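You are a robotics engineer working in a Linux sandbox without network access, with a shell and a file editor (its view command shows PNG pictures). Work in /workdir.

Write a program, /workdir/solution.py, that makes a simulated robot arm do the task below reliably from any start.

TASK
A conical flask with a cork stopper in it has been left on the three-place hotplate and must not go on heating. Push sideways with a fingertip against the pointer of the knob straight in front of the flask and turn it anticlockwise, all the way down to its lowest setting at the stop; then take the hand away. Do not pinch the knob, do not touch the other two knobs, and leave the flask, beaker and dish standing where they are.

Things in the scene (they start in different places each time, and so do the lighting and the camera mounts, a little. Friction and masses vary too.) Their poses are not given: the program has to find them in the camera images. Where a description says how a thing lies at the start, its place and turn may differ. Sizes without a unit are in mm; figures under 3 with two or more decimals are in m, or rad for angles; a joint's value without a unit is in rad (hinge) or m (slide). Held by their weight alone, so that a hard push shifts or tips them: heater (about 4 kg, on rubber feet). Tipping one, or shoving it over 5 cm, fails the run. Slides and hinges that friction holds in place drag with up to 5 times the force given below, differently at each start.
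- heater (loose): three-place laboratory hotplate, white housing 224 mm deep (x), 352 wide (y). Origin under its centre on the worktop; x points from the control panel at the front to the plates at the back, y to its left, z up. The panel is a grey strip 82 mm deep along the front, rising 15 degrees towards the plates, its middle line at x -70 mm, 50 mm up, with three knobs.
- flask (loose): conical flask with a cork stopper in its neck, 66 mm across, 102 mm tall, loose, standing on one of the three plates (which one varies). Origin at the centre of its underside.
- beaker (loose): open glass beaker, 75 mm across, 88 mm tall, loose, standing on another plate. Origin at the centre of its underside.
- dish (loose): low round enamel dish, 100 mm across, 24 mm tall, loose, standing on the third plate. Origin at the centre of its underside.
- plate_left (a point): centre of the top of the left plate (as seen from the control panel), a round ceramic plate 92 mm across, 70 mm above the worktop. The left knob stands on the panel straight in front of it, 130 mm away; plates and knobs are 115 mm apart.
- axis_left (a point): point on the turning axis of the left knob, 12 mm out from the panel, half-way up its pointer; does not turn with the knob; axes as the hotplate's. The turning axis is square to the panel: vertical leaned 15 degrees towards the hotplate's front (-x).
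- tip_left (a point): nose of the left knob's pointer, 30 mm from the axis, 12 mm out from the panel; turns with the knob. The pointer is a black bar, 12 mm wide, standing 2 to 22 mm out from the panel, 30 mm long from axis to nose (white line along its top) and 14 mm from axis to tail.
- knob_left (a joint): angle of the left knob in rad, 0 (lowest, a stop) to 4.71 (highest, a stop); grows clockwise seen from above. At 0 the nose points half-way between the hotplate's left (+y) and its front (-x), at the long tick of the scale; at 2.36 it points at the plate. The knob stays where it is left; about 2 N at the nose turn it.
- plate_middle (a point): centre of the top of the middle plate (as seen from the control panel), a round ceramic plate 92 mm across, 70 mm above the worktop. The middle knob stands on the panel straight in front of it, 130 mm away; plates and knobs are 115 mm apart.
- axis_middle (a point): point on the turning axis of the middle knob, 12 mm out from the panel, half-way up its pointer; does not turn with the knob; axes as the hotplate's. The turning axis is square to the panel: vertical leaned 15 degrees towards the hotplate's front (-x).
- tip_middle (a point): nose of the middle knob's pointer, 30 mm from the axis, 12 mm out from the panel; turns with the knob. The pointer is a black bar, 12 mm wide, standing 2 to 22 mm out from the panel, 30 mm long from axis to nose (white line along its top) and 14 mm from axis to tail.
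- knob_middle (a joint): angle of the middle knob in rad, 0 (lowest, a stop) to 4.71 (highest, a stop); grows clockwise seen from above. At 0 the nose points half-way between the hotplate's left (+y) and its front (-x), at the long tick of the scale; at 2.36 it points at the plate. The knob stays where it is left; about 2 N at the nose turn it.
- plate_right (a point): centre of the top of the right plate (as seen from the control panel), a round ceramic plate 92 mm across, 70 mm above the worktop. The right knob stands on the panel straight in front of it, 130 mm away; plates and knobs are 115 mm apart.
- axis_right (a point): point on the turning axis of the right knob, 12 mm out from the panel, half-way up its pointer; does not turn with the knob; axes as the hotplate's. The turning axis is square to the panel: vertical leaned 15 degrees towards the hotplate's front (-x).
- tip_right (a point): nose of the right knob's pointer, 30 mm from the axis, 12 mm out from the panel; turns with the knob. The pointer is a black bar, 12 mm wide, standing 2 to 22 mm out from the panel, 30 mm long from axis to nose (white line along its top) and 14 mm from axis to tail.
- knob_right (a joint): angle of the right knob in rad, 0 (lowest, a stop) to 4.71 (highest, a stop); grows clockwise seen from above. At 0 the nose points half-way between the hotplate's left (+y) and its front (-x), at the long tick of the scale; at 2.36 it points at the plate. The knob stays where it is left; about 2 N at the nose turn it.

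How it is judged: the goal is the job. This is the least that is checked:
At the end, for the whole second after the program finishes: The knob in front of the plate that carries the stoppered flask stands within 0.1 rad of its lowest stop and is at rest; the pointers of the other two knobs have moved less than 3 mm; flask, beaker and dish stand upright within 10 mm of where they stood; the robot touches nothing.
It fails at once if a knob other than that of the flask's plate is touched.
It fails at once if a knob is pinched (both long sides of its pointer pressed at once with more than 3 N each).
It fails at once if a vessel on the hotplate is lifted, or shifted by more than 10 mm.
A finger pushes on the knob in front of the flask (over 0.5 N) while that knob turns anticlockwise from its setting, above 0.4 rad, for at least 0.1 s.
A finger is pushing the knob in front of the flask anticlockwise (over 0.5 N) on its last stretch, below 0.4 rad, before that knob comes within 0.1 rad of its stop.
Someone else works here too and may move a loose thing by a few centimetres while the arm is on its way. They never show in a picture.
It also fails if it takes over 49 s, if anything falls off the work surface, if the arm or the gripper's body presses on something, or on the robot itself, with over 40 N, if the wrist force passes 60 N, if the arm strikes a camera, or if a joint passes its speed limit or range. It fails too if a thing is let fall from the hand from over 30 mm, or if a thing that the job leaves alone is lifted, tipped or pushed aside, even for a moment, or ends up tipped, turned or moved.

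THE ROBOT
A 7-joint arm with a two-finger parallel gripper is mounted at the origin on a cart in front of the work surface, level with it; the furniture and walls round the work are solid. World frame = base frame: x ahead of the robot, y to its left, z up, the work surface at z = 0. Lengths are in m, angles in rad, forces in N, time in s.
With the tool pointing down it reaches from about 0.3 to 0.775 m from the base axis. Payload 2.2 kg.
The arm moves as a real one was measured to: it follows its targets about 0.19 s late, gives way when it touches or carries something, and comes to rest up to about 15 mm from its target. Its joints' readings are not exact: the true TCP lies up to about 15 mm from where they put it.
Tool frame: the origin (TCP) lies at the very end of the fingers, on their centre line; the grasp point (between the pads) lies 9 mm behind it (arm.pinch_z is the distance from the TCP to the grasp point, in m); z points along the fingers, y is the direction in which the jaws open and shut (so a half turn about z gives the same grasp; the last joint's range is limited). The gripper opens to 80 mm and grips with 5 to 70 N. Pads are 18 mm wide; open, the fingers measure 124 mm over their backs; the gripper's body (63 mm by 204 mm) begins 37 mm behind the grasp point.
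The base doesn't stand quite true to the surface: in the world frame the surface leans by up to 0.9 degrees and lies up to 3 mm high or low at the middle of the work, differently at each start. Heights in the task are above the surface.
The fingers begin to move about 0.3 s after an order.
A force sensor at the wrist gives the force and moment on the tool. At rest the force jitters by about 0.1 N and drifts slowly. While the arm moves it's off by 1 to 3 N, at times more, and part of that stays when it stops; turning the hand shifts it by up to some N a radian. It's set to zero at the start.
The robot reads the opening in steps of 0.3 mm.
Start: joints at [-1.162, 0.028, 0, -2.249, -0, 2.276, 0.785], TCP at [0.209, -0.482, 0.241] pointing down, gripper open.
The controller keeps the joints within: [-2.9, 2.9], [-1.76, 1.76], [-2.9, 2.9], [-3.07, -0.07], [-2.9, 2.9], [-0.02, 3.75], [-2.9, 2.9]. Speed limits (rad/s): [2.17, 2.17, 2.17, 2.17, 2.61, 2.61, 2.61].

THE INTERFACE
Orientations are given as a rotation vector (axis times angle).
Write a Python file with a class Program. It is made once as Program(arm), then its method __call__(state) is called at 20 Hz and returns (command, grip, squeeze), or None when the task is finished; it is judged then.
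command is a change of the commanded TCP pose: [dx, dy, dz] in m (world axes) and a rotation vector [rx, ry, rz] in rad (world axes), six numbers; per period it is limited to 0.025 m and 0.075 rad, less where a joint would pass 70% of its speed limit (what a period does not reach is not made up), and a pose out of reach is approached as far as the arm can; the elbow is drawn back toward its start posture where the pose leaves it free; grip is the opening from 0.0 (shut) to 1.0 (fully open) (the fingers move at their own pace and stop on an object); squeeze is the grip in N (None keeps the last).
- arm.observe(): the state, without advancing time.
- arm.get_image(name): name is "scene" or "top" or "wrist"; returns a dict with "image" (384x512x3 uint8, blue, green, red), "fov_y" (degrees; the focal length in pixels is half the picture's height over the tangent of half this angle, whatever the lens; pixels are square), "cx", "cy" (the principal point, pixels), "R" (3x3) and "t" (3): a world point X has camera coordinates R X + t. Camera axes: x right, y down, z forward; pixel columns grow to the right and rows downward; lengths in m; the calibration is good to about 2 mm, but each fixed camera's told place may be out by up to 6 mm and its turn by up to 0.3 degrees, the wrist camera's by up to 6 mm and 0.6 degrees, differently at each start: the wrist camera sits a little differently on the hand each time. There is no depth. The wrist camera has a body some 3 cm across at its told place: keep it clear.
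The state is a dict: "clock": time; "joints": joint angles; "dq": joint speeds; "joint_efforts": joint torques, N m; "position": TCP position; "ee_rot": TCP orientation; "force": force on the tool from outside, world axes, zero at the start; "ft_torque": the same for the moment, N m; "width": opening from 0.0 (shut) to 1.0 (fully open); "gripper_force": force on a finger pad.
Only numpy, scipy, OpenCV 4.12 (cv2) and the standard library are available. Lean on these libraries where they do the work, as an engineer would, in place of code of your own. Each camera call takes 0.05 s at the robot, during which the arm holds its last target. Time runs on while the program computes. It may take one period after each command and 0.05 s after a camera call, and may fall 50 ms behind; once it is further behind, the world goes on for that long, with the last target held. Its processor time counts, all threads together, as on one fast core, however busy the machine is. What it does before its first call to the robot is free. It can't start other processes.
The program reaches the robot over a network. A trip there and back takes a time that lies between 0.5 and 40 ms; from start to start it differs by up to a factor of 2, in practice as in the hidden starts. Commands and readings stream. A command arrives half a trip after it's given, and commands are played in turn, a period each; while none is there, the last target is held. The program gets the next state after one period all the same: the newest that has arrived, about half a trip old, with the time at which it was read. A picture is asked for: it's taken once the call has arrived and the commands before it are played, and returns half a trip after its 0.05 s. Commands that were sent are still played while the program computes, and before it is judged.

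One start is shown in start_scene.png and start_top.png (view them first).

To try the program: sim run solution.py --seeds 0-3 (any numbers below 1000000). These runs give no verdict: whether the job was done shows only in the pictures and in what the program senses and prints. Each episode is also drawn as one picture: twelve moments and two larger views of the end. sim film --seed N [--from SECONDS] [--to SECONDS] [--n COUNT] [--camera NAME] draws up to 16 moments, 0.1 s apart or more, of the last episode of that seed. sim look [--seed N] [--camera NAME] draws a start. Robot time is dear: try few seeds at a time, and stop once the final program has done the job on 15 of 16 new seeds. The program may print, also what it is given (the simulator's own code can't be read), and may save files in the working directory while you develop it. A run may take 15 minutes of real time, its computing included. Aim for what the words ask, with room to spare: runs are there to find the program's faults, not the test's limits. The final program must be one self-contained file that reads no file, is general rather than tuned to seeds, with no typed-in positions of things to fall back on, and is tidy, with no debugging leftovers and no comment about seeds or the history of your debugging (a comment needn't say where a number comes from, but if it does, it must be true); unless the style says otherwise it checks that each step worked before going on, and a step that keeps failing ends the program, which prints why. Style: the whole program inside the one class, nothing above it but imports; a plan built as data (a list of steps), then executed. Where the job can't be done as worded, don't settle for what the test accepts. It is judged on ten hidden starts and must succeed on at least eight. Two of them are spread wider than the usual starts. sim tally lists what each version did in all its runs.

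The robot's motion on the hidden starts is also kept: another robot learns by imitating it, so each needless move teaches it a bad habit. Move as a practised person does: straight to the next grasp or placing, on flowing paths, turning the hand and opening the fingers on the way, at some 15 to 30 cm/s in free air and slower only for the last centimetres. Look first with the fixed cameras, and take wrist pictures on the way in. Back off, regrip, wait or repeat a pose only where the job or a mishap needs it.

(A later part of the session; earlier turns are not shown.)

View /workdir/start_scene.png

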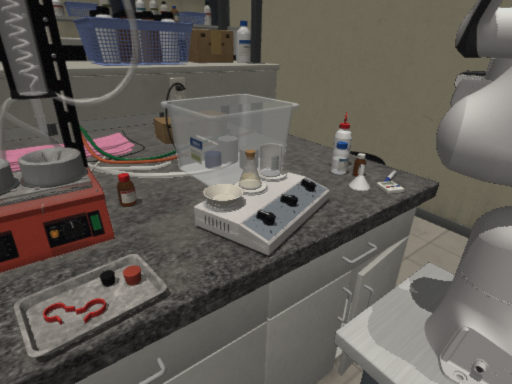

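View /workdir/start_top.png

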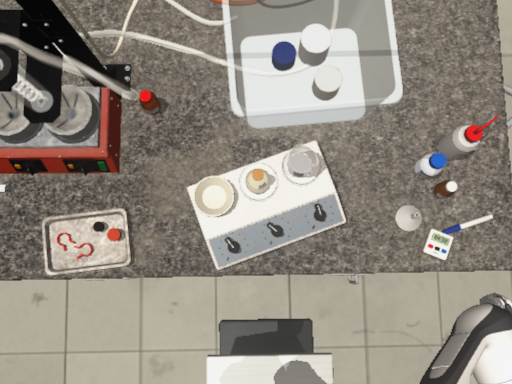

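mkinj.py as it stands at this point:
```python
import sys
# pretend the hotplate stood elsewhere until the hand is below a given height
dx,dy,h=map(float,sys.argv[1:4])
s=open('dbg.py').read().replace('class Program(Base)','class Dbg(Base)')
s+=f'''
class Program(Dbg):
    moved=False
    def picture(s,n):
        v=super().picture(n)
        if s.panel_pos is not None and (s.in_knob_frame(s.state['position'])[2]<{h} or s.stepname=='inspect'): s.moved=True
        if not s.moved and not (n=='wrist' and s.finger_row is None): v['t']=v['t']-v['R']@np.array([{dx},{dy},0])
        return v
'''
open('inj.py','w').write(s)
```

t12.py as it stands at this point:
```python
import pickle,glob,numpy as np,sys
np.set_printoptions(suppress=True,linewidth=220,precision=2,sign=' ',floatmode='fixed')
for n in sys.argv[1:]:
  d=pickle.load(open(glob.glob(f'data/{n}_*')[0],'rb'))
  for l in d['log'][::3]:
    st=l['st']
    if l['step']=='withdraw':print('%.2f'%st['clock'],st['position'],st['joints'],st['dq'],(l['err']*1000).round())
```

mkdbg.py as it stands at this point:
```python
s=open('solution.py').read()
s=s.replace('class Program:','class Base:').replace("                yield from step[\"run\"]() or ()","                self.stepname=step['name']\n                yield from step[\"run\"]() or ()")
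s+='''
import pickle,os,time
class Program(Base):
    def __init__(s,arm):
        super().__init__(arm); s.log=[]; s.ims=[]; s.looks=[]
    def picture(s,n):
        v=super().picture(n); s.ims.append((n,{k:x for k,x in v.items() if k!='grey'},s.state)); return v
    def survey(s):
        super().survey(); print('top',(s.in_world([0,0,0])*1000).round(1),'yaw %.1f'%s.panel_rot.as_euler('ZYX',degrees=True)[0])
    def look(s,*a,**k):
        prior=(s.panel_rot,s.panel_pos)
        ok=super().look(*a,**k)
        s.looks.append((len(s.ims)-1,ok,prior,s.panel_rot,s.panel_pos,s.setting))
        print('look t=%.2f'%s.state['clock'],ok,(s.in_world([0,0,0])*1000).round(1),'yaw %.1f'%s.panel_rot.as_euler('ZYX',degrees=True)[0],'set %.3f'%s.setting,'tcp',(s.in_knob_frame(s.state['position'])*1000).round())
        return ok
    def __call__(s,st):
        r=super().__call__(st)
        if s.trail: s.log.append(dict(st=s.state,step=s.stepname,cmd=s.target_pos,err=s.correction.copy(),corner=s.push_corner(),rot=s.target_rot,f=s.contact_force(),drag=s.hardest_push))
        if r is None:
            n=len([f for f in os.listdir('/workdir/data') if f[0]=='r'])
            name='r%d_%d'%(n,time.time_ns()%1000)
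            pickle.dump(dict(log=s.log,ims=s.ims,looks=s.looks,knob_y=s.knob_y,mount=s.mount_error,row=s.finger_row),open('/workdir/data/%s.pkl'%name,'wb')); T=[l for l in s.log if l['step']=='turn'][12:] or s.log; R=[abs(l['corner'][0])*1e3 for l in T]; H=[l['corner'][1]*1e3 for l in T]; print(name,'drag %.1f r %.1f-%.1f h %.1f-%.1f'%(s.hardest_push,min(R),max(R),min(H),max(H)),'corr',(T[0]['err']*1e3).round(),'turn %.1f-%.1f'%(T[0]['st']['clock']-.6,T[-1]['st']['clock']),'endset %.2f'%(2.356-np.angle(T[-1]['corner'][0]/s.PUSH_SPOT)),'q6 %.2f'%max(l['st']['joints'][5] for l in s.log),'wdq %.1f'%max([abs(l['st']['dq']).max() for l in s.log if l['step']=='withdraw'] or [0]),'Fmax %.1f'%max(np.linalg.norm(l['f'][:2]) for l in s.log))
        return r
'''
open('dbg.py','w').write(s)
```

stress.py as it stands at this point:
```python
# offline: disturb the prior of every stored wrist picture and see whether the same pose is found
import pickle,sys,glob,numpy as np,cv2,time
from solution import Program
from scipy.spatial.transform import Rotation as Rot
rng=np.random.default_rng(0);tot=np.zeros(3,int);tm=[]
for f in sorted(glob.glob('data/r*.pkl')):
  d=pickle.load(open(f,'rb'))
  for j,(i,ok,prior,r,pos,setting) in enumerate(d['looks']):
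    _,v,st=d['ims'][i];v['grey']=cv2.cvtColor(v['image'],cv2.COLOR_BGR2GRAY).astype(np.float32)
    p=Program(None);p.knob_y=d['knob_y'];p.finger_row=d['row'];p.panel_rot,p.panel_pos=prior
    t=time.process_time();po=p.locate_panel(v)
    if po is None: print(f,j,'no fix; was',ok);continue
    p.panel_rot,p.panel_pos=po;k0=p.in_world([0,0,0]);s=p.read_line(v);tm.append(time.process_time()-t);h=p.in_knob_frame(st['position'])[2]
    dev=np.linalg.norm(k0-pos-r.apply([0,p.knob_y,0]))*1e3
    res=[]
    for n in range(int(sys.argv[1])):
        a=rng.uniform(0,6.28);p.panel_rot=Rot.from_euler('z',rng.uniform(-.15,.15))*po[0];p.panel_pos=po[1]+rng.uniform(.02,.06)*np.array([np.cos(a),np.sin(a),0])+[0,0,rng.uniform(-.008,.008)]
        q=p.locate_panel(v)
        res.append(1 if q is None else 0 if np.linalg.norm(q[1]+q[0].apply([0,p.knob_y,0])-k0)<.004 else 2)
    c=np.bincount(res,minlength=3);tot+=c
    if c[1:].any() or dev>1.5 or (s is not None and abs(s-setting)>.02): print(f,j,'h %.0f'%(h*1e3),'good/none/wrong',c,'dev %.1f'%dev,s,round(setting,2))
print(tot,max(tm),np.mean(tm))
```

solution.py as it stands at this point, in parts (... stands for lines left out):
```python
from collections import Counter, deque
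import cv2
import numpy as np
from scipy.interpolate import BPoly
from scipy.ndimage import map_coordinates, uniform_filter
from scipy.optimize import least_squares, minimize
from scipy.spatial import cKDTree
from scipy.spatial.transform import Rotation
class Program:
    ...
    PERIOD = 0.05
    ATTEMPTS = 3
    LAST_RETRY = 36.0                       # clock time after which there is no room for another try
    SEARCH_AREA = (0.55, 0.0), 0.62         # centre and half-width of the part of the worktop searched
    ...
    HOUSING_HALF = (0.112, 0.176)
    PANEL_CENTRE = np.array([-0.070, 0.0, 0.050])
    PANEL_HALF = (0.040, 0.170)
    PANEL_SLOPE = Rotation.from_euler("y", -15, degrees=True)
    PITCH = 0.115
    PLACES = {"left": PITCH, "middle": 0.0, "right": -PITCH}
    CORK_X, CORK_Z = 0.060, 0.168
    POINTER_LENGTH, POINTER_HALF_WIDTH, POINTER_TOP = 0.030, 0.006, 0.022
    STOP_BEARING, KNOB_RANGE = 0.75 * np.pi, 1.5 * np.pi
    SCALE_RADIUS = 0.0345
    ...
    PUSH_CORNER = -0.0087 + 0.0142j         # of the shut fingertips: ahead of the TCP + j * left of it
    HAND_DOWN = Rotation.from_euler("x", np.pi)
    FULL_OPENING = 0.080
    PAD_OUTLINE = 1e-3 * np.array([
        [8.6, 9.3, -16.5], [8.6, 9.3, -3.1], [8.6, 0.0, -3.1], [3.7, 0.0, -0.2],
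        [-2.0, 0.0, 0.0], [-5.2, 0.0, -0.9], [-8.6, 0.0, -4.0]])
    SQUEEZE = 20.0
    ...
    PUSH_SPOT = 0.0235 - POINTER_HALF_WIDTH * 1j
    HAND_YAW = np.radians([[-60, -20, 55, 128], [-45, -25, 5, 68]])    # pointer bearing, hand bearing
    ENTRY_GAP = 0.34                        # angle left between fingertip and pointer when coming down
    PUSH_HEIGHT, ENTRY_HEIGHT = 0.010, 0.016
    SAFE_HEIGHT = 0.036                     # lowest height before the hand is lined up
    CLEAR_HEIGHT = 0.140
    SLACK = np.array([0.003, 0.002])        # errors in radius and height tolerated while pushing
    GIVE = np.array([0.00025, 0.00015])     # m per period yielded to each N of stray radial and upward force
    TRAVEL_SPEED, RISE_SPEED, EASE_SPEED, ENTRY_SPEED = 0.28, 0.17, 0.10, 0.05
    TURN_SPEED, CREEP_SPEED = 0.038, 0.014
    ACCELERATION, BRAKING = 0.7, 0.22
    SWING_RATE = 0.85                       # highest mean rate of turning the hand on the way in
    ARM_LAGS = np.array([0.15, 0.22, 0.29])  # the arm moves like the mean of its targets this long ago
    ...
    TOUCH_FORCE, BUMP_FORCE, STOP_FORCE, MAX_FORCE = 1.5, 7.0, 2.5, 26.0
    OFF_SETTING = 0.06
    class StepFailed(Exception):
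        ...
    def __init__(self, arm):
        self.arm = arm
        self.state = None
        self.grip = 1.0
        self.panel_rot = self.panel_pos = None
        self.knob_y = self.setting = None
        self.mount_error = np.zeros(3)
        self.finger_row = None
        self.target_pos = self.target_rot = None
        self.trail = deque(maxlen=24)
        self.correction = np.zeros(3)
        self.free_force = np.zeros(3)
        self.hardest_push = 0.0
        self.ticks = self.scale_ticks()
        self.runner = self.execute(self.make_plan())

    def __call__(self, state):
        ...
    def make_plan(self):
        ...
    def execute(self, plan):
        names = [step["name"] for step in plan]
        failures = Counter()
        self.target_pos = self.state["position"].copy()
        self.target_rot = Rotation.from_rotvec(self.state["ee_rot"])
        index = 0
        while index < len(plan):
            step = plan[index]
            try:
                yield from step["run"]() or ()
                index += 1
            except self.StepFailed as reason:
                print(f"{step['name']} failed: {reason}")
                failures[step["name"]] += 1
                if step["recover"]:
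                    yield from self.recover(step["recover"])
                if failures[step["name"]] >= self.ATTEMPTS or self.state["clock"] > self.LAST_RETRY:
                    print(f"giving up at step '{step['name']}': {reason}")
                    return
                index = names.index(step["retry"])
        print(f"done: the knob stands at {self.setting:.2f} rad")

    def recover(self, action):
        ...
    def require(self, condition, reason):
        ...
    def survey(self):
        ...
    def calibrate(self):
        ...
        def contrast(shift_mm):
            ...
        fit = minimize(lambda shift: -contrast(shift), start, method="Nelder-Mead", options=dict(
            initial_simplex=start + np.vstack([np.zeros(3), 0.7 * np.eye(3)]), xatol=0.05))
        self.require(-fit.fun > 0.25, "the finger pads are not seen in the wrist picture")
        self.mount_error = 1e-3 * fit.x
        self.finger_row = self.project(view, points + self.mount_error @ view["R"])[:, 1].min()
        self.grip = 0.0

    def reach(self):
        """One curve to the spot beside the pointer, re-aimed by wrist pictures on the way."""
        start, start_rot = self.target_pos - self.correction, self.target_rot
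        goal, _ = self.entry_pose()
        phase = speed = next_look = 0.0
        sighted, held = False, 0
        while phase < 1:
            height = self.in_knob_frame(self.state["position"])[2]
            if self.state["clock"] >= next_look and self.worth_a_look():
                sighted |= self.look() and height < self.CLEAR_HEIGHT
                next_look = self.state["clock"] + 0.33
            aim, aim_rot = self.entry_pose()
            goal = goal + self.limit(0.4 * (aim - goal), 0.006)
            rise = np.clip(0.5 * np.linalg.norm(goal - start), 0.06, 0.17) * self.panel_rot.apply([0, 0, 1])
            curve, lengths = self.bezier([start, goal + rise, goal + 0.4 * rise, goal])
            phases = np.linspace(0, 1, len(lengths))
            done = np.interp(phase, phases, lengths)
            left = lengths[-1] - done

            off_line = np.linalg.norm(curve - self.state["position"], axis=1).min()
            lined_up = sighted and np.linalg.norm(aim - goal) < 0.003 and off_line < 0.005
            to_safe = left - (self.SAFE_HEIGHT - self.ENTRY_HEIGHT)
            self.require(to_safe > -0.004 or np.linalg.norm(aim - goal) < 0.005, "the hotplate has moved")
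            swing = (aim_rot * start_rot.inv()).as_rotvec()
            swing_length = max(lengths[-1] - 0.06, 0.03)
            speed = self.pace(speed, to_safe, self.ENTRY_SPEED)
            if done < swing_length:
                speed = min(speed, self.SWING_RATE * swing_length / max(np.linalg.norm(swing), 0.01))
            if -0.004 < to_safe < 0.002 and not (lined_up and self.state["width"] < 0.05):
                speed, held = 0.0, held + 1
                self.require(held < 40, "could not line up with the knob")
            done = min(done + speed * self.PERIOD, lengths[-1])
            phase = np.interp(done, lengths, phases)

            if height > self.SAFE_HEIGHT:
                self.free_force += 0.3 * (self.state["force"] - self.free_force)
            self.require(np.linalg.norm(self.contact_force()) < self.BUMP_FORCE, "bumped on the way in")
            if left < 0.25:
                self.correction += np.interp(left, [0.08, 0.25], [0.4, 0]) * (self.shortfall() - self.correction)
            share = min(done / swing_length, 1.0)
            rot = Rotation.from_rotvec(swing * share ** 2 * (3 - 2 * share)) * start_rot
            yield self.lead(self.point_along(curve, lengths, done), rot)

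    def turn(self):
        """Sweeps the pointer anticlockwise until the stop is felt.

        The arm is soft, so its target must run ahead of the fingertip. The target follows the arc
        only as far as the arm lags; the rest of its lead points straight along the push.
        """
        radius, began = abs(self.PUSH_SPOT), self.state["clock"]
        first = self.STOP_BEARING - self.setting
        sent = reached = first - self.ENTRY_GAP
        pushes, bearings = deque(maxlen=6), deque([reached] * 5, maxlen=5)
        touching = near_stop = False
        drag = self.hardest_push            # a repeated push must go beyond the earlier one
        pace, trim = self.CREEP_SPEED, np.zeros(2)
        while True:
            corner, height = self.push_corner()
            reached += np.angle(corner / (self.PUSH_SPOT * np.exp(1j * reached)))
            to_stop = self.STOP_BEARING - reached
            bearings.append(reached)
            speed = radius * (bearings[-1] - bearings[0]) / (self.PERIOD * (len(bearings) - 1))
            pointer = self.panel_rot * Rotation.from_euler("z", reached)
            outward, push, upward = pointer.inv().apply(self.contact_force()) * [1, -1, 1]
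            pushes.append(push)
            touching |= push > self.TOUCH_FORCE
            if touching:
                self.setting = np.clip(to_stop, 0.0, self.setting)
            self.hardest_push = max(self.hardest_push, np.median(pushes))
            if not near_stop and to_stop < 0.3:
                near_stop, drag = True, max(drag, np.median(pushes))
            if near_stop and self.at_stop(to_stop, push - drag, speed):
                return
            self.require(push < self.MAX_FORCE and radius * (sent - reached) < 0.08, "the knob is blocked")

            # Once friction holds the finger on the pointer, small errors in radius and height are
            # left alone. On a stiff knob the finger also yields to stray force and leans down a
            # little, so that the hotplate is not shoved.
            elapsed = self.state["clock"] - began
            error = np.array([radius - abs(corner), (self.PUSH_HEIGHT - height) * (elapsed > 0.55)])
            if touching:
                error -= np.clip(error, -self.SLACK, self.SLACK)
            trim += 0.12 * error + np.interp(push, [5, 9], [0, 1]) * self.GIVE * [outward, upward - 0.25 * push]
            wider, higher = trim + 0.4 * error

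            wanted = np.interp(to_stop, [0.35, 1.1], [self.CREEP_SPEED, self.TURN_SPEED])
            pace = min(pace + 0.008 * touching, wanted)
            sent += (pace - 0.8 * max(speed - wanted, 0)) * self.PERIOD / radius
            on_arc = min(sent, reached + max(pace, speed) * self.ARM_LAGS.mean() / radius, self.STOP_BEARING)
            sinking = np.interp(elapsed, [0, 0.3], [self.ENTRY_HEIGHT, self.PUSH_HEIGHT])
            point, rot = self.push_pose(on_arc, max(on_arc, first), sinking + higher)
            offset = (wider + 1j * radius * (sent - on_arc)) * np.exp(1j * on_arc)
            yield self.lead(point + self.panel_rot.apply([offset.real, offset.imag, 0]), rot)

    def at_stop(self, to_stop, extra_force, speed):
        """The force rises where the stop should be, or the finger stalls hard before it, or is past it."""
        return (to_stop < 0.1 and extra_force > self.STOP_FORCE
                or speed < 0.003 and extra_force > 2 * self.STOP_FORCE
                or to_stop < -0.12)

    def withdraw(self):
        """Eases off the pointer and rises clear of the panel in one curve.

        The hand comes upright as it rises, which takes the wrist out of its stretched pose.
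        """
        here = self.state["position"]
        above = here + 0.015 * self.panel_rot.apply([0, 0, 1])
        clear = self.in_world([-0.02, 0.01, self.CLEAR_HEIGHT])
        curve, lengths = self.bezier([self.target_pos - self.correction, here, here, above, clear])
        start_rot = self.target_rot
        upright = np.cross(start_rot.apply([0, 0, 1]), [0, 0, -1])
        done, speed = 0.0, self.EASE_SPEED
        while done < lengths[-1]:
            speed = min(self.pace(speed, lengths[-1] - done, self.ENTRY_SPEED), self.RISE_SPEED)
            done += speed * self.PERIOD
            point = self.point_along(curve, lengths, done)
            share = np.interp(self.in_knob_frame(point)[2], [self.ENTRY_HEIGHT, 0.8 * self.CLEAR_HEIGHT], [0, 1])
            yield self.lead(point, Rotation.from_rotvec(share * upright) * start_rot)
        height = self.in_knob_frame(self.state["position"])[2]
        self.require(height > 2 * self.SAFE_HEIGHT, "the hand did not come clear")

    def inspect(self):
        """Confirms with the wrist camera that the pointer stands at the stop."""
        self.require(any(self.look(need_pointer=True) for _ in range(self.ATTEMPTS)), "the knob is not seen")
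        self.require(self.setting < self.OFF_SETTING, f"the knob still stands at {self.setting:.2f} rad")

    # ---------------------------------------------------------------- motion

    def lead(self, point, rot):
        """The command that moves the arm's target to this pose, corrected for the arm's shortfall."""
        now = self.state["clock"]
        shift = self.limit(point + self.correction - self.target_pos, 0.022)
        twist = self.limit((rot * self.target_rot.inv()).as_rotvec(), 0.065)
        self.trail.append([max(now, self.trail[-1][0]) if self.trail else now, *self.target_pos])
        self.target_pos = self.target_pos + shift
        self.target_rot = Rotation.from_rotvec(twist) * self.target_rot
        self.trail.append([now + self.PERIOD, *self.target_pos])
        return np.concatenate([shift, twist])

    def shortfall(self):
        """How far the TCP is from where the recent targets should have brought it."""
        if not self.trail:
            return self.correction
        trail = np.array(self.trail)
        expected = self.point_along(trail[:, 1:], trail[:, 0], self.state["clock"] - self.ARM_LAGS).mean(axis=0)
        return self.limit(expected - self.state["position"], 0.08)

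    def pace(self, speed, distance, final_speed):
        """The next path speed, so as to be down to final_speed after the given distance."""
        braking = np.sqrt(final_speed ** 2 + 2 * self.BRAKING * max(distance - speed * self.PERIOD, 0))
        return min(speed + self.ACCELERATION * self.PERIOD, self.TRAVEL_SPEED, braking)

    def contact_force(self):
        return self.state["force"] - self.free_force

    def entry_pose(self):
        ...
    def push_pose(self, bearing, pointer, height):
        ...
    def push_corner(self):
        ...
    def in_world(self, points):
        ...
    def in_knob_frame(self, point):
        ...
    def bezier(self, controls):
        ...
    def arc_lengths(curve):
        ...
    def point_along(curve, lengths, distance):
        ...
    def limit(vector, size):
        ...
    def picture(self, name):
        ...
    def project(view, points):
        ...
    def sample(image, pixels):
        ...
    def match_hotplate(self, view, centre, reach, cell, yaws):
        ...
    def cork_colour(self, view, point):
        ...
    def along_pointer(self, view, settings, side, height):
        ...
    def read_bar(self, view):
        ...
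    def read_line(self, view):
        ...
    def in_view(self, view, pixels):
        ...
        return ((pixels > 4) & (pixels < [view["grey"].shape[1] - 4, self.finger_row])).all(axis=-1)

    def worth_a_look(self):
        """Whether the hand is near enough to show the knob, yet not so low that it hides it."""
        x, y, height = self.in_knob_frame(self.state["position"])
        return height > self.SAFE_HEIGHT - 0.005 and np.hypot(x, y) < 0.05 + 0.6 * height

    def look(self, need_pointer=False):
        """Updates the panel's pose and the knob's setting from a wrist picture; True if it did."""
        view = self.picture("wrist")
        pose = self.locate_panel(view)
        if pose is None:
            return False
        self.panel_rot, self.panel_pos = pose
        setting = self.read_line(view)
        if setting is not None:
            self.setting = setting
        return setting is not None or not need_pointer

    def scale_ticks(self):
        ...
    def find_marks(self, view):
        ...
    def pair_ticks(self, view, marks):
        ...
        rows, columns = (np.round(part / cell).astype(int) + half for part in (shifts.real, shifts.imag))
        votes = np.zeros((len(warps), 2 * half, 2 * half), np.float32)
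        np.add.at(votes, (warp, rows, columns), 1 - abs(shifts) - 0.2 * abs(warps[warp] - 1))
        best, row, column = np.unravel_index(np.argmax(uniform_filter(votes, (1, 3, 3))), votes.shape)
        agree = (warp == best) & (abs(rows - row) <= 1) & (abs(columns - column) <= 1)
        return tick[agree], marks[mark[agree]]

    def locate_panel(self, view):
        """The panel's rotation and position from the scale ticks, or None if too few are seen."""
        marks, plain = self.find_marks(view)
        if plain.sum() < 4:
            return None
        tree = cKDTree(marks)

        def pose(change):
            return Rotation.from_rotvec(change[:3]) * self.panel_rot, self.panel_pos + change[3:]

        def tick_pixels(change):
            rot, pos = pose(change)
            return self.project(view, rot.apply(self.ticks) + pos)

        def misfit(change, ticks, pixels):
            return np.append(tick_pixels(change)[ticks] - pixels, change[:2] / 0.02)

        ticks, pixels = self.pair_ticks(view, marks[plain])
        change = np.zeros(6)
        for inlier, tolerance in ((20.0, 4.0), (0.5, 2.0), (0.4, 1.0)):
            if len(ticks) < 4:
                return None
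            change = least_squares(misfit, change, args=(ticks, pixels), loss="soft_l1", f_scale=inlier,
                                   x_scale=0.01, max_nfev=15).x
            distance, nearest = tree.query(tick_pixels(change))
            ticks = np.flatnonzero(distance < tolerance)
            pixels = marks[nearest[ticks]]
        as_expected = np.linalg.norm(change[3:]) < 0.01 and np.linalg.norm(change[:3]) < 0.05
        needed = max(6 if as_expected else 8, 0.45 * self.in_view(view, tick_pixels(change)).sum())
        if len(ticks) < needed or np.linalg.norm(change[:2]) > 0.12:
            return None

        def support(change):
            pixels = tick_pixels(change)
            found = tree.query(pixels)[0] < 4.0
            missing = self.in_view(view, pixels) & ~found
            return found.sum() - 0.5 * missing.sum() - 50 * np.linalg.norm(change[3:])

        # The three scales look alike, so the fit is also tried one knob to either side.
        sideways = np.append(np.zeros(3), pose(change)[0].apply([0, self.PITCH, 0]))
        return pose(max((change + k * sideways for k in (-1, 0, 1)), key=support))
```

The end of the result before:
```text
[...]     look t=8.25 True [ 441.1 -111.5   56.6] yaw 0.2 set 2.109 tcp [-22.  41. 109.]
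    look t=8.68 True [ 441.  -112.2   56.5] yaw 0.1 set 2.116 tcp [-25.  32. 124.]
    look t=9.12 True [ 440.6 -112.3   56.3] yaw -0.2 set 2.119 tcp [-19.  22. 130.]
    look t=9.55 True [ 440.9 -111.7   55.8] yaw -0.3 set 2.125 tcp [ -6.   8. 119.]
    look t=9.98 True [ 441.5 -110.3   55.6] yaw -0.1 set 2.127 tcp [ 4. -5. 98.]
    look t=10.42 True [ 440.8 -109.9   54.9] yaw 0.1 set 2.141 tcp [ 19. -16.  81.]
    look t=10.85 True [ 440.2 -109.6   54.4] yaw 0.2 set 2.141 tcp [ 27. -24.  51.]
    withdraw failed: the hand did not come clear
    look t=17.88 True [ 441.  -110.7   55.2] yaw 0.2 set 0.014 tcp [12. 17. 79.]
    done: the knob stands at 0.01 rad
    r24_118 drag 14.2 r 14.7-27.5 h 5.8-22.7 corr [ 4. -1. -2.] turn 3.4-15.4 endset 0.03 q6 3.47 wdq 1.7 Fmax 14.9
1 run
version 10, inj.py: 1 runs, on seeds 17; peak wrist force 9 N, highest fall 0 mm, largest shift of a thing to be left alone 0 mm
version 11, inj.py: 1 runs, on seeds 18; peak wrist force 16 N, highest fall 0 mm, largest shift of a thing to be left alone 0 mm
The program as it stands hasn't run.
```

```bash
cd /workdir; sed -i "s/if l\['step'\]=='withdraw':/if st['clock']>5:/; s/\[::3\]/[::6]/" t12.py; python3 t12.py r24
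```

```text
5.28 [ 0.43 -0.07  0.07] [-0.38  0.24  0.23 -2.75  0.11  3.26  0.41] [ 0.10  0.04 -0.14 -0.03 -0.50 -0.00 -0.54] [ 4.00 -1.00 -2.00]
5.58 [ 0.44 -0.06  0.07] [-0.33  0.24  0.16 -2.74 -0.05  3.26  0.20] [ 0.04  0.00 -0.17  0.04 -0.59 -0.00 -0.80] [ 4.00 -1.00 -2.00]
5.88 [ 0.44 -0.07  0.07] [-0.33  0.24  0.12 -2.74 -0.21  3.26 -0.03] [-0.00  0.00 -0.10 -0.00 -0.26 -0.00 -0.51] [ 4.00 -1.00 -2.00]
6.18 [ 0.43 -0.06  0.06] [-0.31  0.24  0.09 -2.75 -0.25  3.26 -0.14] [ 0.17 -0.00 -0.16 -0.05 -0.20  0.05 -0.48] [ 4.00 -1.00 -2.00]
6.48 [ 0.43 -0.06  0.06] [-0.26  0.24  0.04 -2.76 -0.30  3.27 -0.28] [ 0.03  0.00 -0.00 -0.01  0.00 -0.00 -0.19] [ 4.00 -1.00 -2.00]
6.78 [ 0.43 -0.06  0.06] [-0.26  0.24  0.04 -2.76 -0.30  3.28 -0.31] [-0.02  0.00  0.00 -0.01  0.00  0.01 -0.05] [ 4.00 -1.00 -2.00]
7.08 [ 0.42 -0.06  0.06] [-0.28  0.24  0.04 -2.77 -0.30  3.28 -0.33] [-0.06 -0.00  0.02 -0.02 -0.00  0.02 -0.06] [ 4.00 -1.00 -2.00]
7.38 [ 0.42 -0.05  0.07] [-0.42  0.22  0.19 -2.77 -0.30  3.23 -0.33] [-1.20 -0.27  1.27  0.00  0.20 -0.54 -0.16] [ 4.00 -1.00 -2.00]
7.68 [ 0.42 -0.06  0.10] [-0.75  0.09  0.57 -2.77  0.00  3.00 -0.57] [-0.41 -0.64  0.59  0.03  1.22 -1.05 -0.98] [ 4.00 -1.00 -2.00]
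7.98 [ 0.40 -0.07  0.13] [-0.73 -0.10  0.59 -2.76  0.19  2.75 -0.72] [ 0.26 -0.48 -0.19 -0.04  0.33 -0.44 -0.23] [ 4.00 -1.00 -2.00]
8.45 [ 0.39 -0.07  0.16] [-0.65 -0.22  0.51 -2.79  0.25  2.67 -0.75] [ 0.11 -0.12 -0.15 -0.04  0.07 -0.14 -0.05] [-13.00  -0.00  16.00]
8.83 [ 0.38 -0.08  0.17] [-0.63 -0.26  0.45 -2.80  0.28  2.65 -0.72] [ 0.00 -0.04 -0.06  0.00  0.09  0.00  0.28] [-18.00   2.00  23.00]
9.22 [ 0.39 -0.09  0.18] [-0.63 -0.26  0.44 -2.80  0.33  2.69 -0.47] [ 0.00  0.05  0.00 -0.00  0.06  0.15  0.53] [-15.00   1.00  20.00]
9.60 [ 0.40 -0.10  0.17] [-0.64 -0.18  0.45 -2.80  0.34  2.84 -0.11] [-0.10  0.31  0.04 -0.00 -0.00  0.46  0.95] [-12.00  -1.00  15.00]
9.98 [ 0.42 -0.11  0.15] [-0.69 -0.09  0.47 -2.79  0.24  2.97  0.30] [-0.15  0.26  0.01  0.09 -0.76  0.30  1.49] [-7.00 -1.00 17.00]
10.28 [ 0.43 -0.12  0.14] [-0.71 -0.02  0.45 -2.76  0.03  3.03  0.63] [-0.00  0.23 -0.22  0.11 -1.02  0.17  1.23] [-7.00 -3.00 17.00]
10.67 [ 0.44 -0.13  0.13] [-0.64  0.08  0.30 -2.71 -0.25  3.09  0.90] [ 0.51  0.31 -0.65  0.17 -0.64  0.17  0.54] [-5.00  1.00 15.00]
11.05 [ 0.46 -0.13  0.10] [-0.47  0.20  0.11 -2.65 -0.35  3.14  0.99] [ 0.17  0.20 -0.15  0.09  0.00  0.10  0.00] [-6.00 -1.00 16.00]
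11.35 [ 0.46 -0.13  0.09] [-0.42  0.24  0.07 -2.63 -0.35  3.17  0.99] [ 0.14  0.13 -0.16  0.05 -0.00  0.09  0.00] [-7.00 -1.00 18.00]
11.65 [ 0.46 -0.13  0.08] [-0.38  0.28  0.03 -2.62 -0.34  3.19  0.99] [ 0.13  0.07 -0.09  0.03  0.04  0.04 -0.00] [-7.00 -1.00 18.00]
11.95 [ 0.47 -0.13  0.07] [-0.34  0.29  0.01 -2.61 -0.32  3.20  0.99] [ 0.11  0.03 -0.05  0.01  0.09  0.02 -0.00] [-7.00 -1.00 18.00]
12.25 [ 0.47 -0.13  0.07] [-0.32  0.29 -0.01 -2.61 -0.30  3.20  0.97] [ 0.03 -0.00 -0.03  0.00  0.01  0.01 -0.15] [-7.00 -1.00 18.00]
12.55 [ 0.47 -0.13  0.07] [-0.30  0.29 -0.02 -2.61 -0.30  3.20  0.90] [ 0.11 -0.00 -0.10 -0.00  0.00  0.02 -0.28] [-7.00 -1.00 18.00]
12.85 [ 0.47 -0.12  0.07] [-0.25  0.30 -0.06 -2.62 -0.29  3.22  0.87] [ 0.17  0.00 -0.14 -0.03  0.09  0.08 -0.07] [-7.00 -1.00 18.00]
13.15 [ 0.47 -0.12  0.07] [-0.20  0.30 -0.10 -2.63 -0.26  3.25  0.85] [ 0.19  0.01 -0.12 -0.05  0.12  0.10 -0.07] [-7.00 -1.00 18.00]
13.45 [ 0.47 -0.11  0.07] [-0.15  0.30 -0.13 -2.65 -0.25  3.29  0.80] [ 0.12  0.01 -0.07 -0.07  0.00  0.16 -0.29] [-7.00 -1.00 18.00]
13.75 [ 0.47 -0.11  0.07] [-0.13  0.31 -0.15 -2.66 -0.26  3.34  0.66] [ 0.07  0.03 -0.07 -0.05 -0.17  0.19 -0.57] [-7.00 -1.00 18.00]
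14.05 [ 0.46 -0.10  0.07] [-0.11  0.31 -0.17 -2.68 -0.32  3.39  0.49] [ 0.04  0.02 -0.06 -0.07 -0.23  0.17 -0.61] [-7.00 -1.00 18.00]
14.35 [ 0.46 -0.09  0.07] [-0.11  0.32 -0.19 -2.70 -0.40  3.44  0.30] [-0.00  0.01 -0.06 -0.08 -0.24  0.13 -0.65] [-7.00 -1.00 18.00]
14.65 [ 0.45 -0.09  0.07] [-0.13  0.32 -0.20 -2.72 -0.52  3.47  0.06] [-0.17  0.01  0.00  0.00 -0.58  0.03 -0.86] [-7.00 -1.00 18.00]
14.95 [ 0.44 -0.08  0.06] [-0.18  0.32 -0.18 -2.72 -0.60  3.47 -0.11] [-0.14  0.00  0.12 -0.01  0.00  0.03 -0.27] [-7.00 -1.00 18.00]
15.25 [ 0.44 -0.08  0.06] [-0.22  0.32 -0.14 -2.72 -0.59  3.47 -0.16] [-0.13 -0.00  0.14 -0.02  0.08  0.01 -0.13] [-7.00 -1.00 18.00]
15.55 [ 0.44 -0.08  0.06] [-0.26  0.32 -0.10 -2.73 -0.57  3.47 -0.19] [-0.13 -0.01  0.14 -0.01  0.09  0.00 -0.12] [-7.00 -1.00 18.00]
15.85 [ 0.44 -0.08  0.06] [-0.30  0.31 -0.04 -2.72 -0.51  3.43 -0.22] [-0.44 -0.13  0.56  0.08  0.00 -0.66 -0.00] [-7.00 -1.00 18.00]
16.15 [ 0.44 -0.08  0.08] [-0.64  0.24  0.32 -2.71 -0.51  3.23 -0.22] [-1.49 -0.24  1.45 -0.00  0.00 -0.55 -0.08] [-7.00 -1.00 18.00]
16.45 [ 0.44 -0.08  0.10] [-1.07  0.18  0.77 -2.72 -0.35  3.09 -0.37] [-1.33 -0.22  1.52 -0.07  1.03 -0.34 -0.82] [-7.00 -1.00 18.00]
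16.75 [ 0.43 -0.08  0.12] [-1.44  0.10  1.22 -2.76  0.06  3.04 -0.68] [-0.96 -0.33  1.28 -0.06  1.68 -0.14 -1.27] [-7.00 -1.00 18.00]
17.05 [ 0.43 -0.09  0.13] [-1.48  0.05  1.25 -2.76  0.06  3.02 -0.69] [ 0.54  0.06 -0.82  0.01 -1.41  0.01  1.07] [-7.00 -1.00 18.00]
17.35 [ 0.44 -0.09  0.12] [-1.25  0.11  0.98 -2.73 -0.22  3.02 -0.46] [-0.10  0.11  0.21  0.02  0.20 -0.00 -0.04] [-7.00 -1.00 18.00]
17.65 [ 0.44 -0.08  0.13] [-1.46  0.08  1.26 -2.73  0.13  3.01 -0.72] [-0.58 -0.30  0.82  0.00  1.70 -0.15 -1.34] [-7.00 -1.00 18.00]
```

```bash
cd /workdir; python3 - <<'E'
s=open('solution.py').read()
def between(a,b,new):
    global s
    i=s.index(a); j=s.index(b,i); s=s[:i]+new+s[j:]
def rep(a,b):
    global s
    assert a in s,a
    s=s.replace(a,b)
rep('''        self.target_pos = self.target_rot = None
        self.trail = deque(maxlen=24)
        self.correction = np.zeros(3)
''','''        self.wanted_pos = self.wanted_rot = None        # the pose the TCP should take
        self.target_pos = self.target_rot = None        # the pose sent to the arm to get it there
        self.correction = np.zeros(6)                   # shift and rotation from the one to the other
        self.trail = deque(maxlen=24)                   # recent targets: time, position, quaternion
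        self.fresh_fix_needed = True
''')
rep('''        self.target_pos = self.state["position"].copy()
        self.target_rot = Rotation.from_rotvec(self.state["ee_rot"])
''','''        self.wanted_pos = self.target_pos = self.state["position"].copy()
        self.wanted_rot = self.target_rot = Rotation.from_rotvec(self.state["ee_rot"])
''')
between('    def reach(self):','    def turn(self):','''    def reach(self):
        """One curve to the spot beside the pointer, re-aimed by wrist pictures on the way.

        The finger sinks below SAFE_HEIGHT only when it is lined up with a freshly seen knob.
        """
        start, start_rot = self.wanted_pos, self.wanted_rot
        goal, _ = self.entry_pose()
        phase = speed = next_look = 0.0
        sighted, held = False, 0
        keep_old_fix, self.fresh_fix_needed = not self.fresh_fix_needed, False
        while phase < 1:
            height = self.in_knob_frame(self.state["position"])[2]
            if self.state["clock"] >= next_look and self.worth_a_look():
                sighted = (self.look() and height < self.CLEAR_HEIGHT) or (sighted and keep_old_fix)
                next_look = self.state["clock"] + 0.33
            aim, aim_rot = self.entry_pose()
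            goal = goal + self.limit(0.4 * (aim - goal), 0.006)
            rise = np.clip(0.5 * np.linalg.norm(goal - start), 0.06, 0.17) * self.panel_rot.apply([0, 0, 1])
            curve, lengths = self.bezier([start, goal + rise, goal + 0.4 * rise, goal])
            phases = np.linspace(0, 1, len(lengths))
            done = np.interp(phase, phases, lengths)
            left = lengths[-1] - done
            to_safe = left - (self.SAFE_HEIGHT - self.ENTRY_HEIGHT)
            swing = (aim_rot * start_rot.inv()).as_rotvec()
            swing_length = max(lengths[-1] - 0.06, 0.03)

            speed = self.pace(speed, to_safe, self.ENTRY_SPEED)
            if done < swing_length:
                speed = min(speed, self.SWING_RATE * swing_length / max(np.linalg.norm(swing), 0.01))
            if to_safe < -0.004:
                self.require(np.linalg.norm(aim - goal) < 0.005, "the hotplate has moved")
            elif to_safe < 0.002 and not (sighted and self.lined_up(curve, aim, aim_rot)):
                speed, held = 0.0, held + 1
                self.require(sighted or held < 12, "the panel is not seen")
                self.require(held < 50, "could not line up with the knob")
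            done = min(done + speed * self.PERIOD, lengths[-1])
            phase = np.interp(done, lengths, phases)

            if height > self.SAFE_HEIGHT:
                self.free_force += 0.3 * (self.state["force"] - self.free_force)
            self.require(np.linalg.norm(self.contact_force()) < self.BUMP_FORCE, "bumped on the way in")
            self.learn_correction(np.interp(left, [0.08, 0.25], [0.4, 0]))
            share = min(done / swing_length, 1.0)
            rot = Rotation.from_rotvec(swing * share ** 2 * (3 - 2 * share)) * start_rot
            yield self.lead(self.point_along(curve, lengths, done), rot)

    def lined_up(self, curve, aim, aim_rot):
        """Whether the curve ends at the aim and the shut hand is on it, rightly turned."""
        return (np.linalg.norm(aim - curve[-1]) < 0.003
                and np.linalg.norm(curve - self.state["position"], axis=1).min() < 0.005
                and (aim_rot * Rotation.from_rotvec(self.state["ee_rot"]).inv()).magnitude() < 0.1
                and self.state["width"] < 0.05)

''')
between('    def withdraw(self):','    def inspect(self):','''    def withdraw(self):
        """Eases off the pointer and rises clear of the panel in one curve.

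        The hand comes upright as it rises, which takes the wrist out of its stretched pose.
        """
        here, start_rot = self.state["position"], self.wanted_rot
        above = here + 0.015 * self.panel_rot.apply([0, 0, 1])
        clear = self.in_world([-0.02, 0.01, self.CLEAR_HEIGHT])
        curve, lengths = self.bezier([self.wanted_pos, here, here, above, clear])
        upright = np.cross(start_rot.apply([0, 0, 1]), [0, 0, -1])
        done, speed, deadline = 0.0, self.EASE_SPEED, self.state["clock"] + 3.0
        while done < lengths[-1] or self.in_knob_frame(self.state["position"])[2] < 0.7 * self.CLEAR_HEIGHT:
            self.require(self.state["clock"] < deadline, "the hand did not come clear")
            speed = min(self.pace(speed, lengths[-1] - done, self.ENTRY_SPEED), self.RISE_SPEED)
            done += speed * self.PERIOD
            point = self.point_along(curve, lengths, done)
            share = np.interp(self.in_knob_frame(point)[2], [self.ENTRY_HEIGHT, 0.8 * self.CLEAR_HEIGHT], [0, 1])
            self.learn_correction(0.15 * (share == 1))
            yield self.lead(point, Rotation.from_rotvec(share * upright) * start_rot)

''')
between('    def lead(self','    def pace(self','''    def lead(self, point, rot):
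        """The command that takes the TCP to this pose."""
        self.wanted_pos, self.wanted_rot = point, rot
        point, rot = point + self.correction[:3], Rotation.from_rotvec(self.correction[3:]) * rot
        shift = self.limit(point - self.target_pos, 0.022)
        twist = self.limit((rot * self.target_rot.inv()).as_rotvec(), 0.065)
        now = max(self.state["clock"], self.trail[-1][0]) if self.trail else self.state["clock"]
        self.trail.append([now, *self.target_pos, *self.target_rot.as_quat()])
        self.target_pos = self.target_pos + shift
        self.target_rot = Rotation.from_rotvec(twist) * self.target_rot
        self.trail.append([now + self.PERIOD, *self.target_pos, *self.target_rot.as_quat()])
        return np.concatenate([shift, twist])

    def learn_correction(self, gain):
        """Blends in how far the free hand falls short of its recent targets, by friction or speed limits."""
        if self.trail:
            trail = np.array(self.trail)
            expected = self.point_along(trail[:, 1:], trail[:, 0], self.state["clock"] - self.ARM_LAGS).mean(axis=0)
            shift = self.limit(expected[:3] - self.state["position"], 0.1)
            twist = Rotation.from_quat(expected[3:]) * Rotation.from_rotvec(self.state["ee_rot"]).inv()
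            self.correction += gain * (np.concatenate([shift, twist.as_rotvec()]) - self.correction)

''')
between("        ticks, pixels = self.pair_ticks(view, marks[plain])\n","        def support(change)",'''        def near_ticks(change, tolerance):
            distance, nearest = tree.query(tick_pixels(change))
            ticks = np.flatnonzero(distance < tolerance)
            return ticks, marks[nearest[ticks]]

        def fit(ticks, pixels, fewest):
            change = np.zeros(6)
            for inlier, tolerance in ((3.0, 4.0), (0.5, 2.0), (0.4, 1.0)):
                if len(ticks) < 4:
                    return None
                change = least_squares(misfit, change, args=(ticks, pixels), loss="soft_l1", f_scale=inlier,
                                       x_scale=0.01, max_nfev=15).x
                ticks, pixels = near_ticks(change, tolerance)
            needed = max(fewest, 0.55 * self.in_view(view, tick_pixels(change)).sum())
            return change if len(ticks) >= needed and np.linalg.norm(change[:2]) < 0.12 else None

        change = fit(*near_ticks(np.zeros(6), 5.0), fewest=6)
        if change is not None and np.linalg.norm(change[3:]) < 0.008:
            return pose(change)
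        change = fit(*self.pair_ticks(view, marks[plain]), fewest=7) if plain.sum() >= 4 else None
        if change is None:
            return None

''')
rep("        if plain.sum() < 4:\n            return None\n        tree","        if len(marks) < 6:\n            return None\n        tree")
open('solution.py','w').write(s)
m=open('mkdbg.py').read().replace("err=s.correction.copy()","err=s.correction[:3].copy(),rc=s.correction[3:].copy()").replace("'turn %.1f","'rc',np.degrees(T[0]['rc']).round(1),'held',s.nheld,'turn %.1f").replace("s.looks=[]","s.looks=[]; s.nheld=0").replace("    def look(s","    def lined_up(s,*a):\n        r=super().lined_up(*a); s.nheld+=not r; return r\n    def look(s")
open('mkdbg.py','w').write(m)
E
python3 stress.py 6 | tail -32; grep -n "def locate_panel" -A58 solution.py
```

```text
data/r10_182.pkl 3 h 34 good/none/wrong [5 1 0] dev 0.0 None 2.23
data/r12_601.pkl 3 h 31 good/none/wrong [5 1 0] dev 0.0 None 2.49
data/r13_880.pkl 0 h 163 good/none/wrong [4 2 0] dev 0.0 None 2.55
data/r13_880.pkl 3 h 33 good/none/wrong [3 2 1] dev 0.0 None 2.58
data/r14_674.pkl 0 h 199 good/none/wrong [3 3 0] dev 0.0 None 1.65
data/r14_674.pkl 4 h 32 good/none/wrong [5 1 0] dev 0.0 None 1.69
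data/r14_674.pkl 5 h 106 good/none/wrong [5 0 1] dev 0.0 0.008748016192278532 0.01
data/r21_488.pkl 0 no fix; was False
data/r22_488.pkl 3 h 36 good/none/wrong [5 1 0] dev 0.4 None 1.53
data/r23_83.pkl 0 no fix; was False
data/r23_83.pkl 1 h 151 good/none/wrong [6 0 0] dev 39.1 1.5384343771256996 1.54
data/r23_83.pkl 2 no fix; was True
data/r23_83.pkl 3 no fix; was False
data/r23_83.pkl 4 no fix; was False
data/r24_118.pkl 0 h 162 good/none/wrong [6 0 0] dev 36.1 2.132195918592837 2.13
data/r24_118.pkl 1 h 131 good/none/wrong [6 0 0] dev 36.1 2.1370583976433024 2.14
data/r24_118.pkl 2 h 78 good/none/wrong [6 0 0] dev 36.1 2.132976509076125 2.13
data/r24_118.pkl 3 h 41 good/none/wrong [6 0 0] dev 36.1 2.134780609120204 2.13
data/r24_118.pkl 7 h 130 good/none/wrong [5 0 1] dev 0.0 2.118621564922561 2.12
data/r2_423.pkl 0 h 196 good/none/wrong [4 2 0] dev 0.0 None 1.65
data/r2_423.pkl 1 h 157 good/none/wrong [5 1 0] dev 0.0 1.6922600469653328 1.69
data/r6_307.pkl 3 h 120 good/none/wrong [6 0 0] dev 4.3 0.021312018835457882 2.52
data/r6_307.pkl 4 h 125 good/none/wrong [6 0 0] dev 4.3 0.01944748942380987 2.52
data/r6_307.pkl 5 h 128 good/none/wrong [5 1 0] dev 0.0 0.024961876999855383 0.02
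data/r7_908.pkl 0 h 195 good/none/wrong [5 1 0] dev 0.0 None 1.65
data/r7_908.pkl 1 h 157 good/none/wrong [5 1 0] dev 0.0 1.691645487682089 1.69
data/r7_908.pkl 4 h 31 good/none/wrong [4 2 0] dev 0.0 None 1.7
data/r8_597.pkl 0 h 176 good/none/wrong [4 2 0] dev 0.0 None 1.6
data/r8_597.pkl 2 h 85 good/none/wrong [5 1 0] dev 0.0 1.5927608493133503 1.59
data/r8_597.pkl 3 h 45 good/none/wrong [1 5 0] dev 0.9 None 1.59
[792  27   3] 0.04097289900000023 0.018710207978102078
532:    def locate_panel(self, view):
533-        """The panel's rotation and position from the scale ticks, or None if too few are seen."""
534-        marks, plain = self.find_marks(view)
535-        if len(marks) < 6:
536-            return None
537-        tree = cKDTree(marks)
538-
539-        def pose(change):
540-            return Rotation.from_rotvec(change[:3]) * self.panel_rot, self.panel_pos + change[3:]
541-
542-        def tick_pixels(change):
543-            rot, pos = pose(change)
544-            return self.project(view, rot.apply(self.ticks) + pos)
545-
546-        def misfit(change, ticks, pixels):
547-            return np.append(tick_pixels(change)[ticks] - pixels, change[:2] / 0.02)
548-
549-        def near_ticks(change, tolerance):
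550-            distance, nearest = tree.query(tick_pixels(change))
551-            ticks = np.flatnonzero(distance < tolerance)
552-            return ticks, marks[nearest[ticks]]
553-
554-        def fit(ticks, pixels, fewest):
555-            change = np.zeros(6)
556-            for inlier, tolerance in ((3.0, 4.0), (0.5, 2.0), (0.4, 1.0)):
557-                if len(ticks) < 4:
558-                    return None
559-                change = least_squares(misfit, change, args=(ticks, pixels), loss="soft_l1", f_scale=inlier,
560-                                       x_scale=0.01, max_nfev=15).x
561-                ticks, pixels = near_ticks(change, tolerance)
562-            needed = max(fewest, 0.55 * self.in_view(view, tick_pixels(change)).sum())
563-            return change if len(ticks) >= needed and np.linalg.norm(change[:2]) < 0.12 else None
564-
565-        change = fit(*near_ticks(np.zeros(6), 5.0), fewest=6)
566-        if change is not None and np.linalg.norm(change[3:]) < 0.008:
567-            return pose(change)
568-        change = fit(*self.pair_ticks(view, marks[plain]), fewest=7) if plain.sum() >= 4 else None
569-        if change is None:
570-            return None
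571-
572-        def support(change):
573-            pixels = tick_pixels(change)
574-            found = tree.query(pixels)[0] < 4.0
575-            missing = self.in_view(view, pixels) & ~found
576-            return found.sum() - 0.5 * missing.sum() - 50 * np.linalg.norm(change[3:])
577-
578-        # The three scales look alike, so the fit is also tried one knob to either side.
579-        sideways = np.append(np.zeros(3), pose(change)[0].apply([0, self.PITCH, 0]))
580-        return pose(max((change + k * sideways for k in (-1, 0, 1)), key=support))
```

```bash
cd /workdir; sed -i 's/^        res.append/        if q is not None and np.linalg.norm(q[1]+q[0].apply([0,p.knob_y,0])-k0)>.004: print("   WRONG shift",(1e3*(p.in_world([0,0,0])-k0)).round(),"err",(1e3*(q[1]+q[0].apply([0,p.knob_y,0])-k0)).round())\n        res.append/' stress.py; python3 stress.py 6 | grep WRONG; python3 mkdbg.py;  python3 mkinj.py 0.025 -0.03 0.10; sim run inj.py --seeds 17 | grep -v drawn; python3 mkinj.py -0.025 -0.025 0.13; sim run inj.py --seeds 18 | grep -v drawn; sim run dbg.py --seeds 19-22 | grep -v -e drawn; sim tally | tail -4
```

```text
   WRONG shift [-13. -59.   4.] err [ -16. -113.    1.]
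   WRONG shift [ -0. -59.  -1.] err [  -0. -115.    1.]
   WRONG shift [ 32. -47.  -6.] err [  -0. -115.    0.]
seed 17: ran (12.59 s)
  peaks (forces smoothed over 0.04 s; joint_speed as a share of its limit): {'wrist_N': 10.27, 'joint_speed': 0.54}
  printed:
    flask on the right plate, its knob at about 1.5 rad
    top [500.2 -83.2  50. ] yaw 11.0
    look t=1.65 False [500.2 -83.2  50. ] yaw 11.0 set 1.500 tcp [ -76. -120.  193.]
    look t=2.07 True [506.7 -94.3  52.6] yaw 11.2 set 1.541 tcp [-30. -50. 156.]
    look t=2.48 True [508.2 -93.   53.7] yaw 11.3 set 1.542 tcp [  9. -24. 106.]
    look t=2.90 False [508.2 -93.   53.7] yaw 11.3 set 1.542 tcp [ 30. -12.  56.]
    look t=3.32 False [508.2 -93.   53.7] yaw 11.3 set 1.542 tcp [ 33. -10.  35.]
    look t=3.74 False [508.2 -93.   53.7] yaw 11.3 set 1.542 tcp [ 34. -10.  35.]
    reach failed: the panel is not seen
    look t=4.76 True [483.4 -65.5  54.8] yaw 11.4 set 1.555 tcp [ 10. -28. 121.]
    look t=5.17 True [483.4 -65.1  54.5] yaw 11.4 set 1.547 tcp [  9. -22. 126.]
    look t=5.59 True [484.5 -61.2  55. ] yaw 11.4 set 1.545 tcp [ 16. -11.  73.]
    look t=6.02 True [484.9 -60.5  55.1] yaw 11.5 set 1.545 tcp [31. -9. 39.]
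    look t=11.28 True [484.6 -64.3  55.3] yaw 11.2 set 0.016 tcp [-10.  11. 128.]
    done: the knob stands at 0.02 rad
    r25_507 drag 7.9 r 24.4-26.2 h 7.4-10.0 corr [ 4. -1. -2.] rc [ 0.1 -0.3 -0. ] held 1 turn 6.4-10.0 endset 0.02 q6 3.19 wdq 1.1 Fmax 9.6
1 run
seed 18: ran (10.33 s)
  peaks (forces smoothed over 0.04 s; joint_speed as a share of its limit): {'wrist_N': 16.63, 'joint_speed': 0.55}
  printed:
    flask on the right plate, its knob at about 2.1 rad
    top [ 413.  -125.8   50. ] yaw -1.0
    look t=1.48 True [ 410.4 -136.6   50.2] yaw 0.4 set 2.100 tcp [ -20. -123.  171.]
    look t=1.92 True [ 413.3 -136.5   53.6] yaw 0.3 set 2.134 tcp [  3. -61. 136.]
    look t=2.35 True [ 440.3 -110.5   54.2] yaw 0.2 set 2.138 tcp [ -8. -57.  91.]
    look t=2.78 True [ 441.5 -109.8   54.8] yaw 0.2 set 2.145 tcp [ 17. -39.  45.]
    look t=9.02 True [ 440.  -113.7   56.5] yaw 0.1 set 0.018 tcp [ -9.  12. 126.]
    done: the knob stands at 0.02 rad
    r26_210 drag 14.7 r 24.1-28.1 h 8.6-10.2 corr [ 3. -2. -3.] rc [-0.4 -0.3 -0.7] held 3 turn 3.4-7.7 endset -0.04 q6 3.33 wdq 1.2 Fmax 16.3
1 run
seed 19: ran (10.93 s, 0.05 s of it while the program computed)
  peaks (forces smoothed over 0.04 s; joint_speed as a share of its limit): {'wrist_N': 14.67, 'joint_speed': 0.61}
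  printed:
    flask on the left plate, its knob at about 2.0 rad
    top [480.9 157.5  50. ] yaw -9.0
    look t=2.65 False [480.9 157.5  50. ] yaw -9.0 set 1.950 tcp [   4. -118.  144.]
    look t=3.07 True [485.5 147.6  54.2] yaw -8.7 set 1.889 tcp [ 19. -49. 101.]
    look t=3.48 True [484.1 146.3  53. ] yaw -8.6 set 1.889 tcp [ 31. -23.  57.]
    look t=3.90 True [483.2 146.2  53.5] yaw -8.6 set 1.889 tcp [ 32. -17.  32.]
    look t=9.62 True [485.4 145.2  57.7] yaw -8.9 set 0.017 tcp [-17.  15. 124.]
    done: the knob stands at 0.02 rad
    r30_454 drag 13.6 r 24.1-25.7 h 9.4-10.7 corr [ 4.  5. -3.] rc [ 0.7 -0.8  0.1] held 0 turn 4.2-8.2 endset -0.03 q6 3.16 wdq 1.6 Fmax 14.3
seed 20: ran (10.22 s, 0.06 s of it while the program computed)
  peaks (forces smoothed over 0.04 s; joint_speed as a share of its limit): {'wrist_N': 10.17, 'joint_speed': 0.51}
  printed:
    flask on the middle plate, its knob at about 1.7 rad
    top [501.8  73.7  50. ] yaw -13.0
    look t=2.38 True [506.2  77.7  54.4] yaw -12.1 set 1.650 tcp [  -3. -134.  150.]
    look t=2.82 True [507.9  78.2  54.9] yaw -12.1 set 1.748 tcp [ 18. -61. 116.]
    look t=3.25 True [508.5  77.7  54.6] yaw -12.1 set 1.746 tcp [ 31. -25.  68.]
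    look t=3.68 True [508.4  77.7  54.4] yaw -12.1 set 1.746 tcp [ 33. -14.  36.]
    look t=8.91 True [510.8  75.   56.1] yaw -12.1 set 0.007 tcp [-17.  13. 130.]
    done: the knob stands at 0.01 rad
    r28_549 drag 6.9 r 24.0-25.3 h 9.0-10.5 corr [ 4.  3. -2.] rc [ 0.5 -0.8 -0.2] held 0 turn 4.0-7.6 endset 0.01 q6 3.11 wdq 1.3 Fmax 9.5
seed 21: ran (9.43 s)
  peaks (forces smoothed over 0.04 s; joint_speed as a share of its limit): {'wrist_N': 9.8, 'joint_speed': 0.6}
  printed:
    flask on the right plate, its knob at about 1.7 rad
    top [436.  -65.5  50. ] yaw -2.0
    look t=1.73 True [428.8 -79.1  55.2] yaw -1.4 set 1.764 tcp [ -12. -119.  160.]
    look t=2.17 True [431.8 -77.4  57.5] yaw -1.2 set 1.757 tcp [  6. -61. 131.]
    look t=2.60 True [433.4 -75.6  58.2] yaw -1.1 set 1.756 tcp [ 21. -27.  82.]
    look t=3.03 True [433.6 -74.8  57.8] yaw -1.1 set 1.756 tcp [ 32. -17.  41.]
    look t=8.12 True [434.2 -77.9  59.3] yaw -1.2 set 0.009 tcp [-10.  12. 126.]
    done: the knob stands at 0.01 rad
    r27_769 drag 6.5 r 24.4-26.3 h 7.5-10.1 corr [ 4.  1. -3.] rc [-0.  -0.6 -0.4] held 0 turn 3.4-6.8 endset 0.04 q6 3.28 wdq 1.3 Fmax 9.3
seed 22: ran (9.93 s)
  peaks (forces smoothed over 0.04 s; joint_speed as a share of its limit): {'wrist_N': 9.23, 'joint_speed': 0.57}
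  printed:
    flask on the middle plate, its knob at about 2.5 rad
    top [454.4  24.9  50. ] yaw 15.0
    look t=1.96 True [456.5  20.4  50.9] yaw 16.6 set 2.503 tcp [ -61. -125.  174.]
    look t=2.39 True [459.4  22.3  53. ] yaw 16.7 set 2.506 tcp [-23. -71. 131.]
    look t=2.82 True [460.7  23.4  53.3] yaw 16.7 set 2.498 tcp [ 10. -43.  82.]
    look t=3.24 True [461.   24.   53.3] yaw 16.8 set 2.498 tcp [ 20. -35.  42.]
    look t=8.62 True [461.8  21.6  54.4] yaw 16.7 set 0.017 tcp [-11.  12. 128.]
    done: the knob stands at 0.02 rad
    r29_847 drag 7.1 r 24.4-25.9 h 7.2-10.3 corr [ 4.  1. -2.] rc [-0.1 -0.6 -0.5] held 0 turn 3.6-7.3 endset 0.04 q6 3.25 wdq 1.2 Fmax 8.7
4 run
version 12, inj.py: 1 runs, on seeds 17; peak wrist force 10 N, highest fall 0 mm, largest shift of a thing to be left alone 0 mm
version 13, inj.py: 1 runs, on seeds 18; peak wrist force 17 N, highest fall 0 mm, largest shift of a thing to be left alone 0 mm
version 14, dbg.py: 4 runs, on seeds 19-22; peak wrist force 15 N, highest fall 0 mm, largest shift of a thing to be left alone 0 mm
The program as it stands hasn't run.
```

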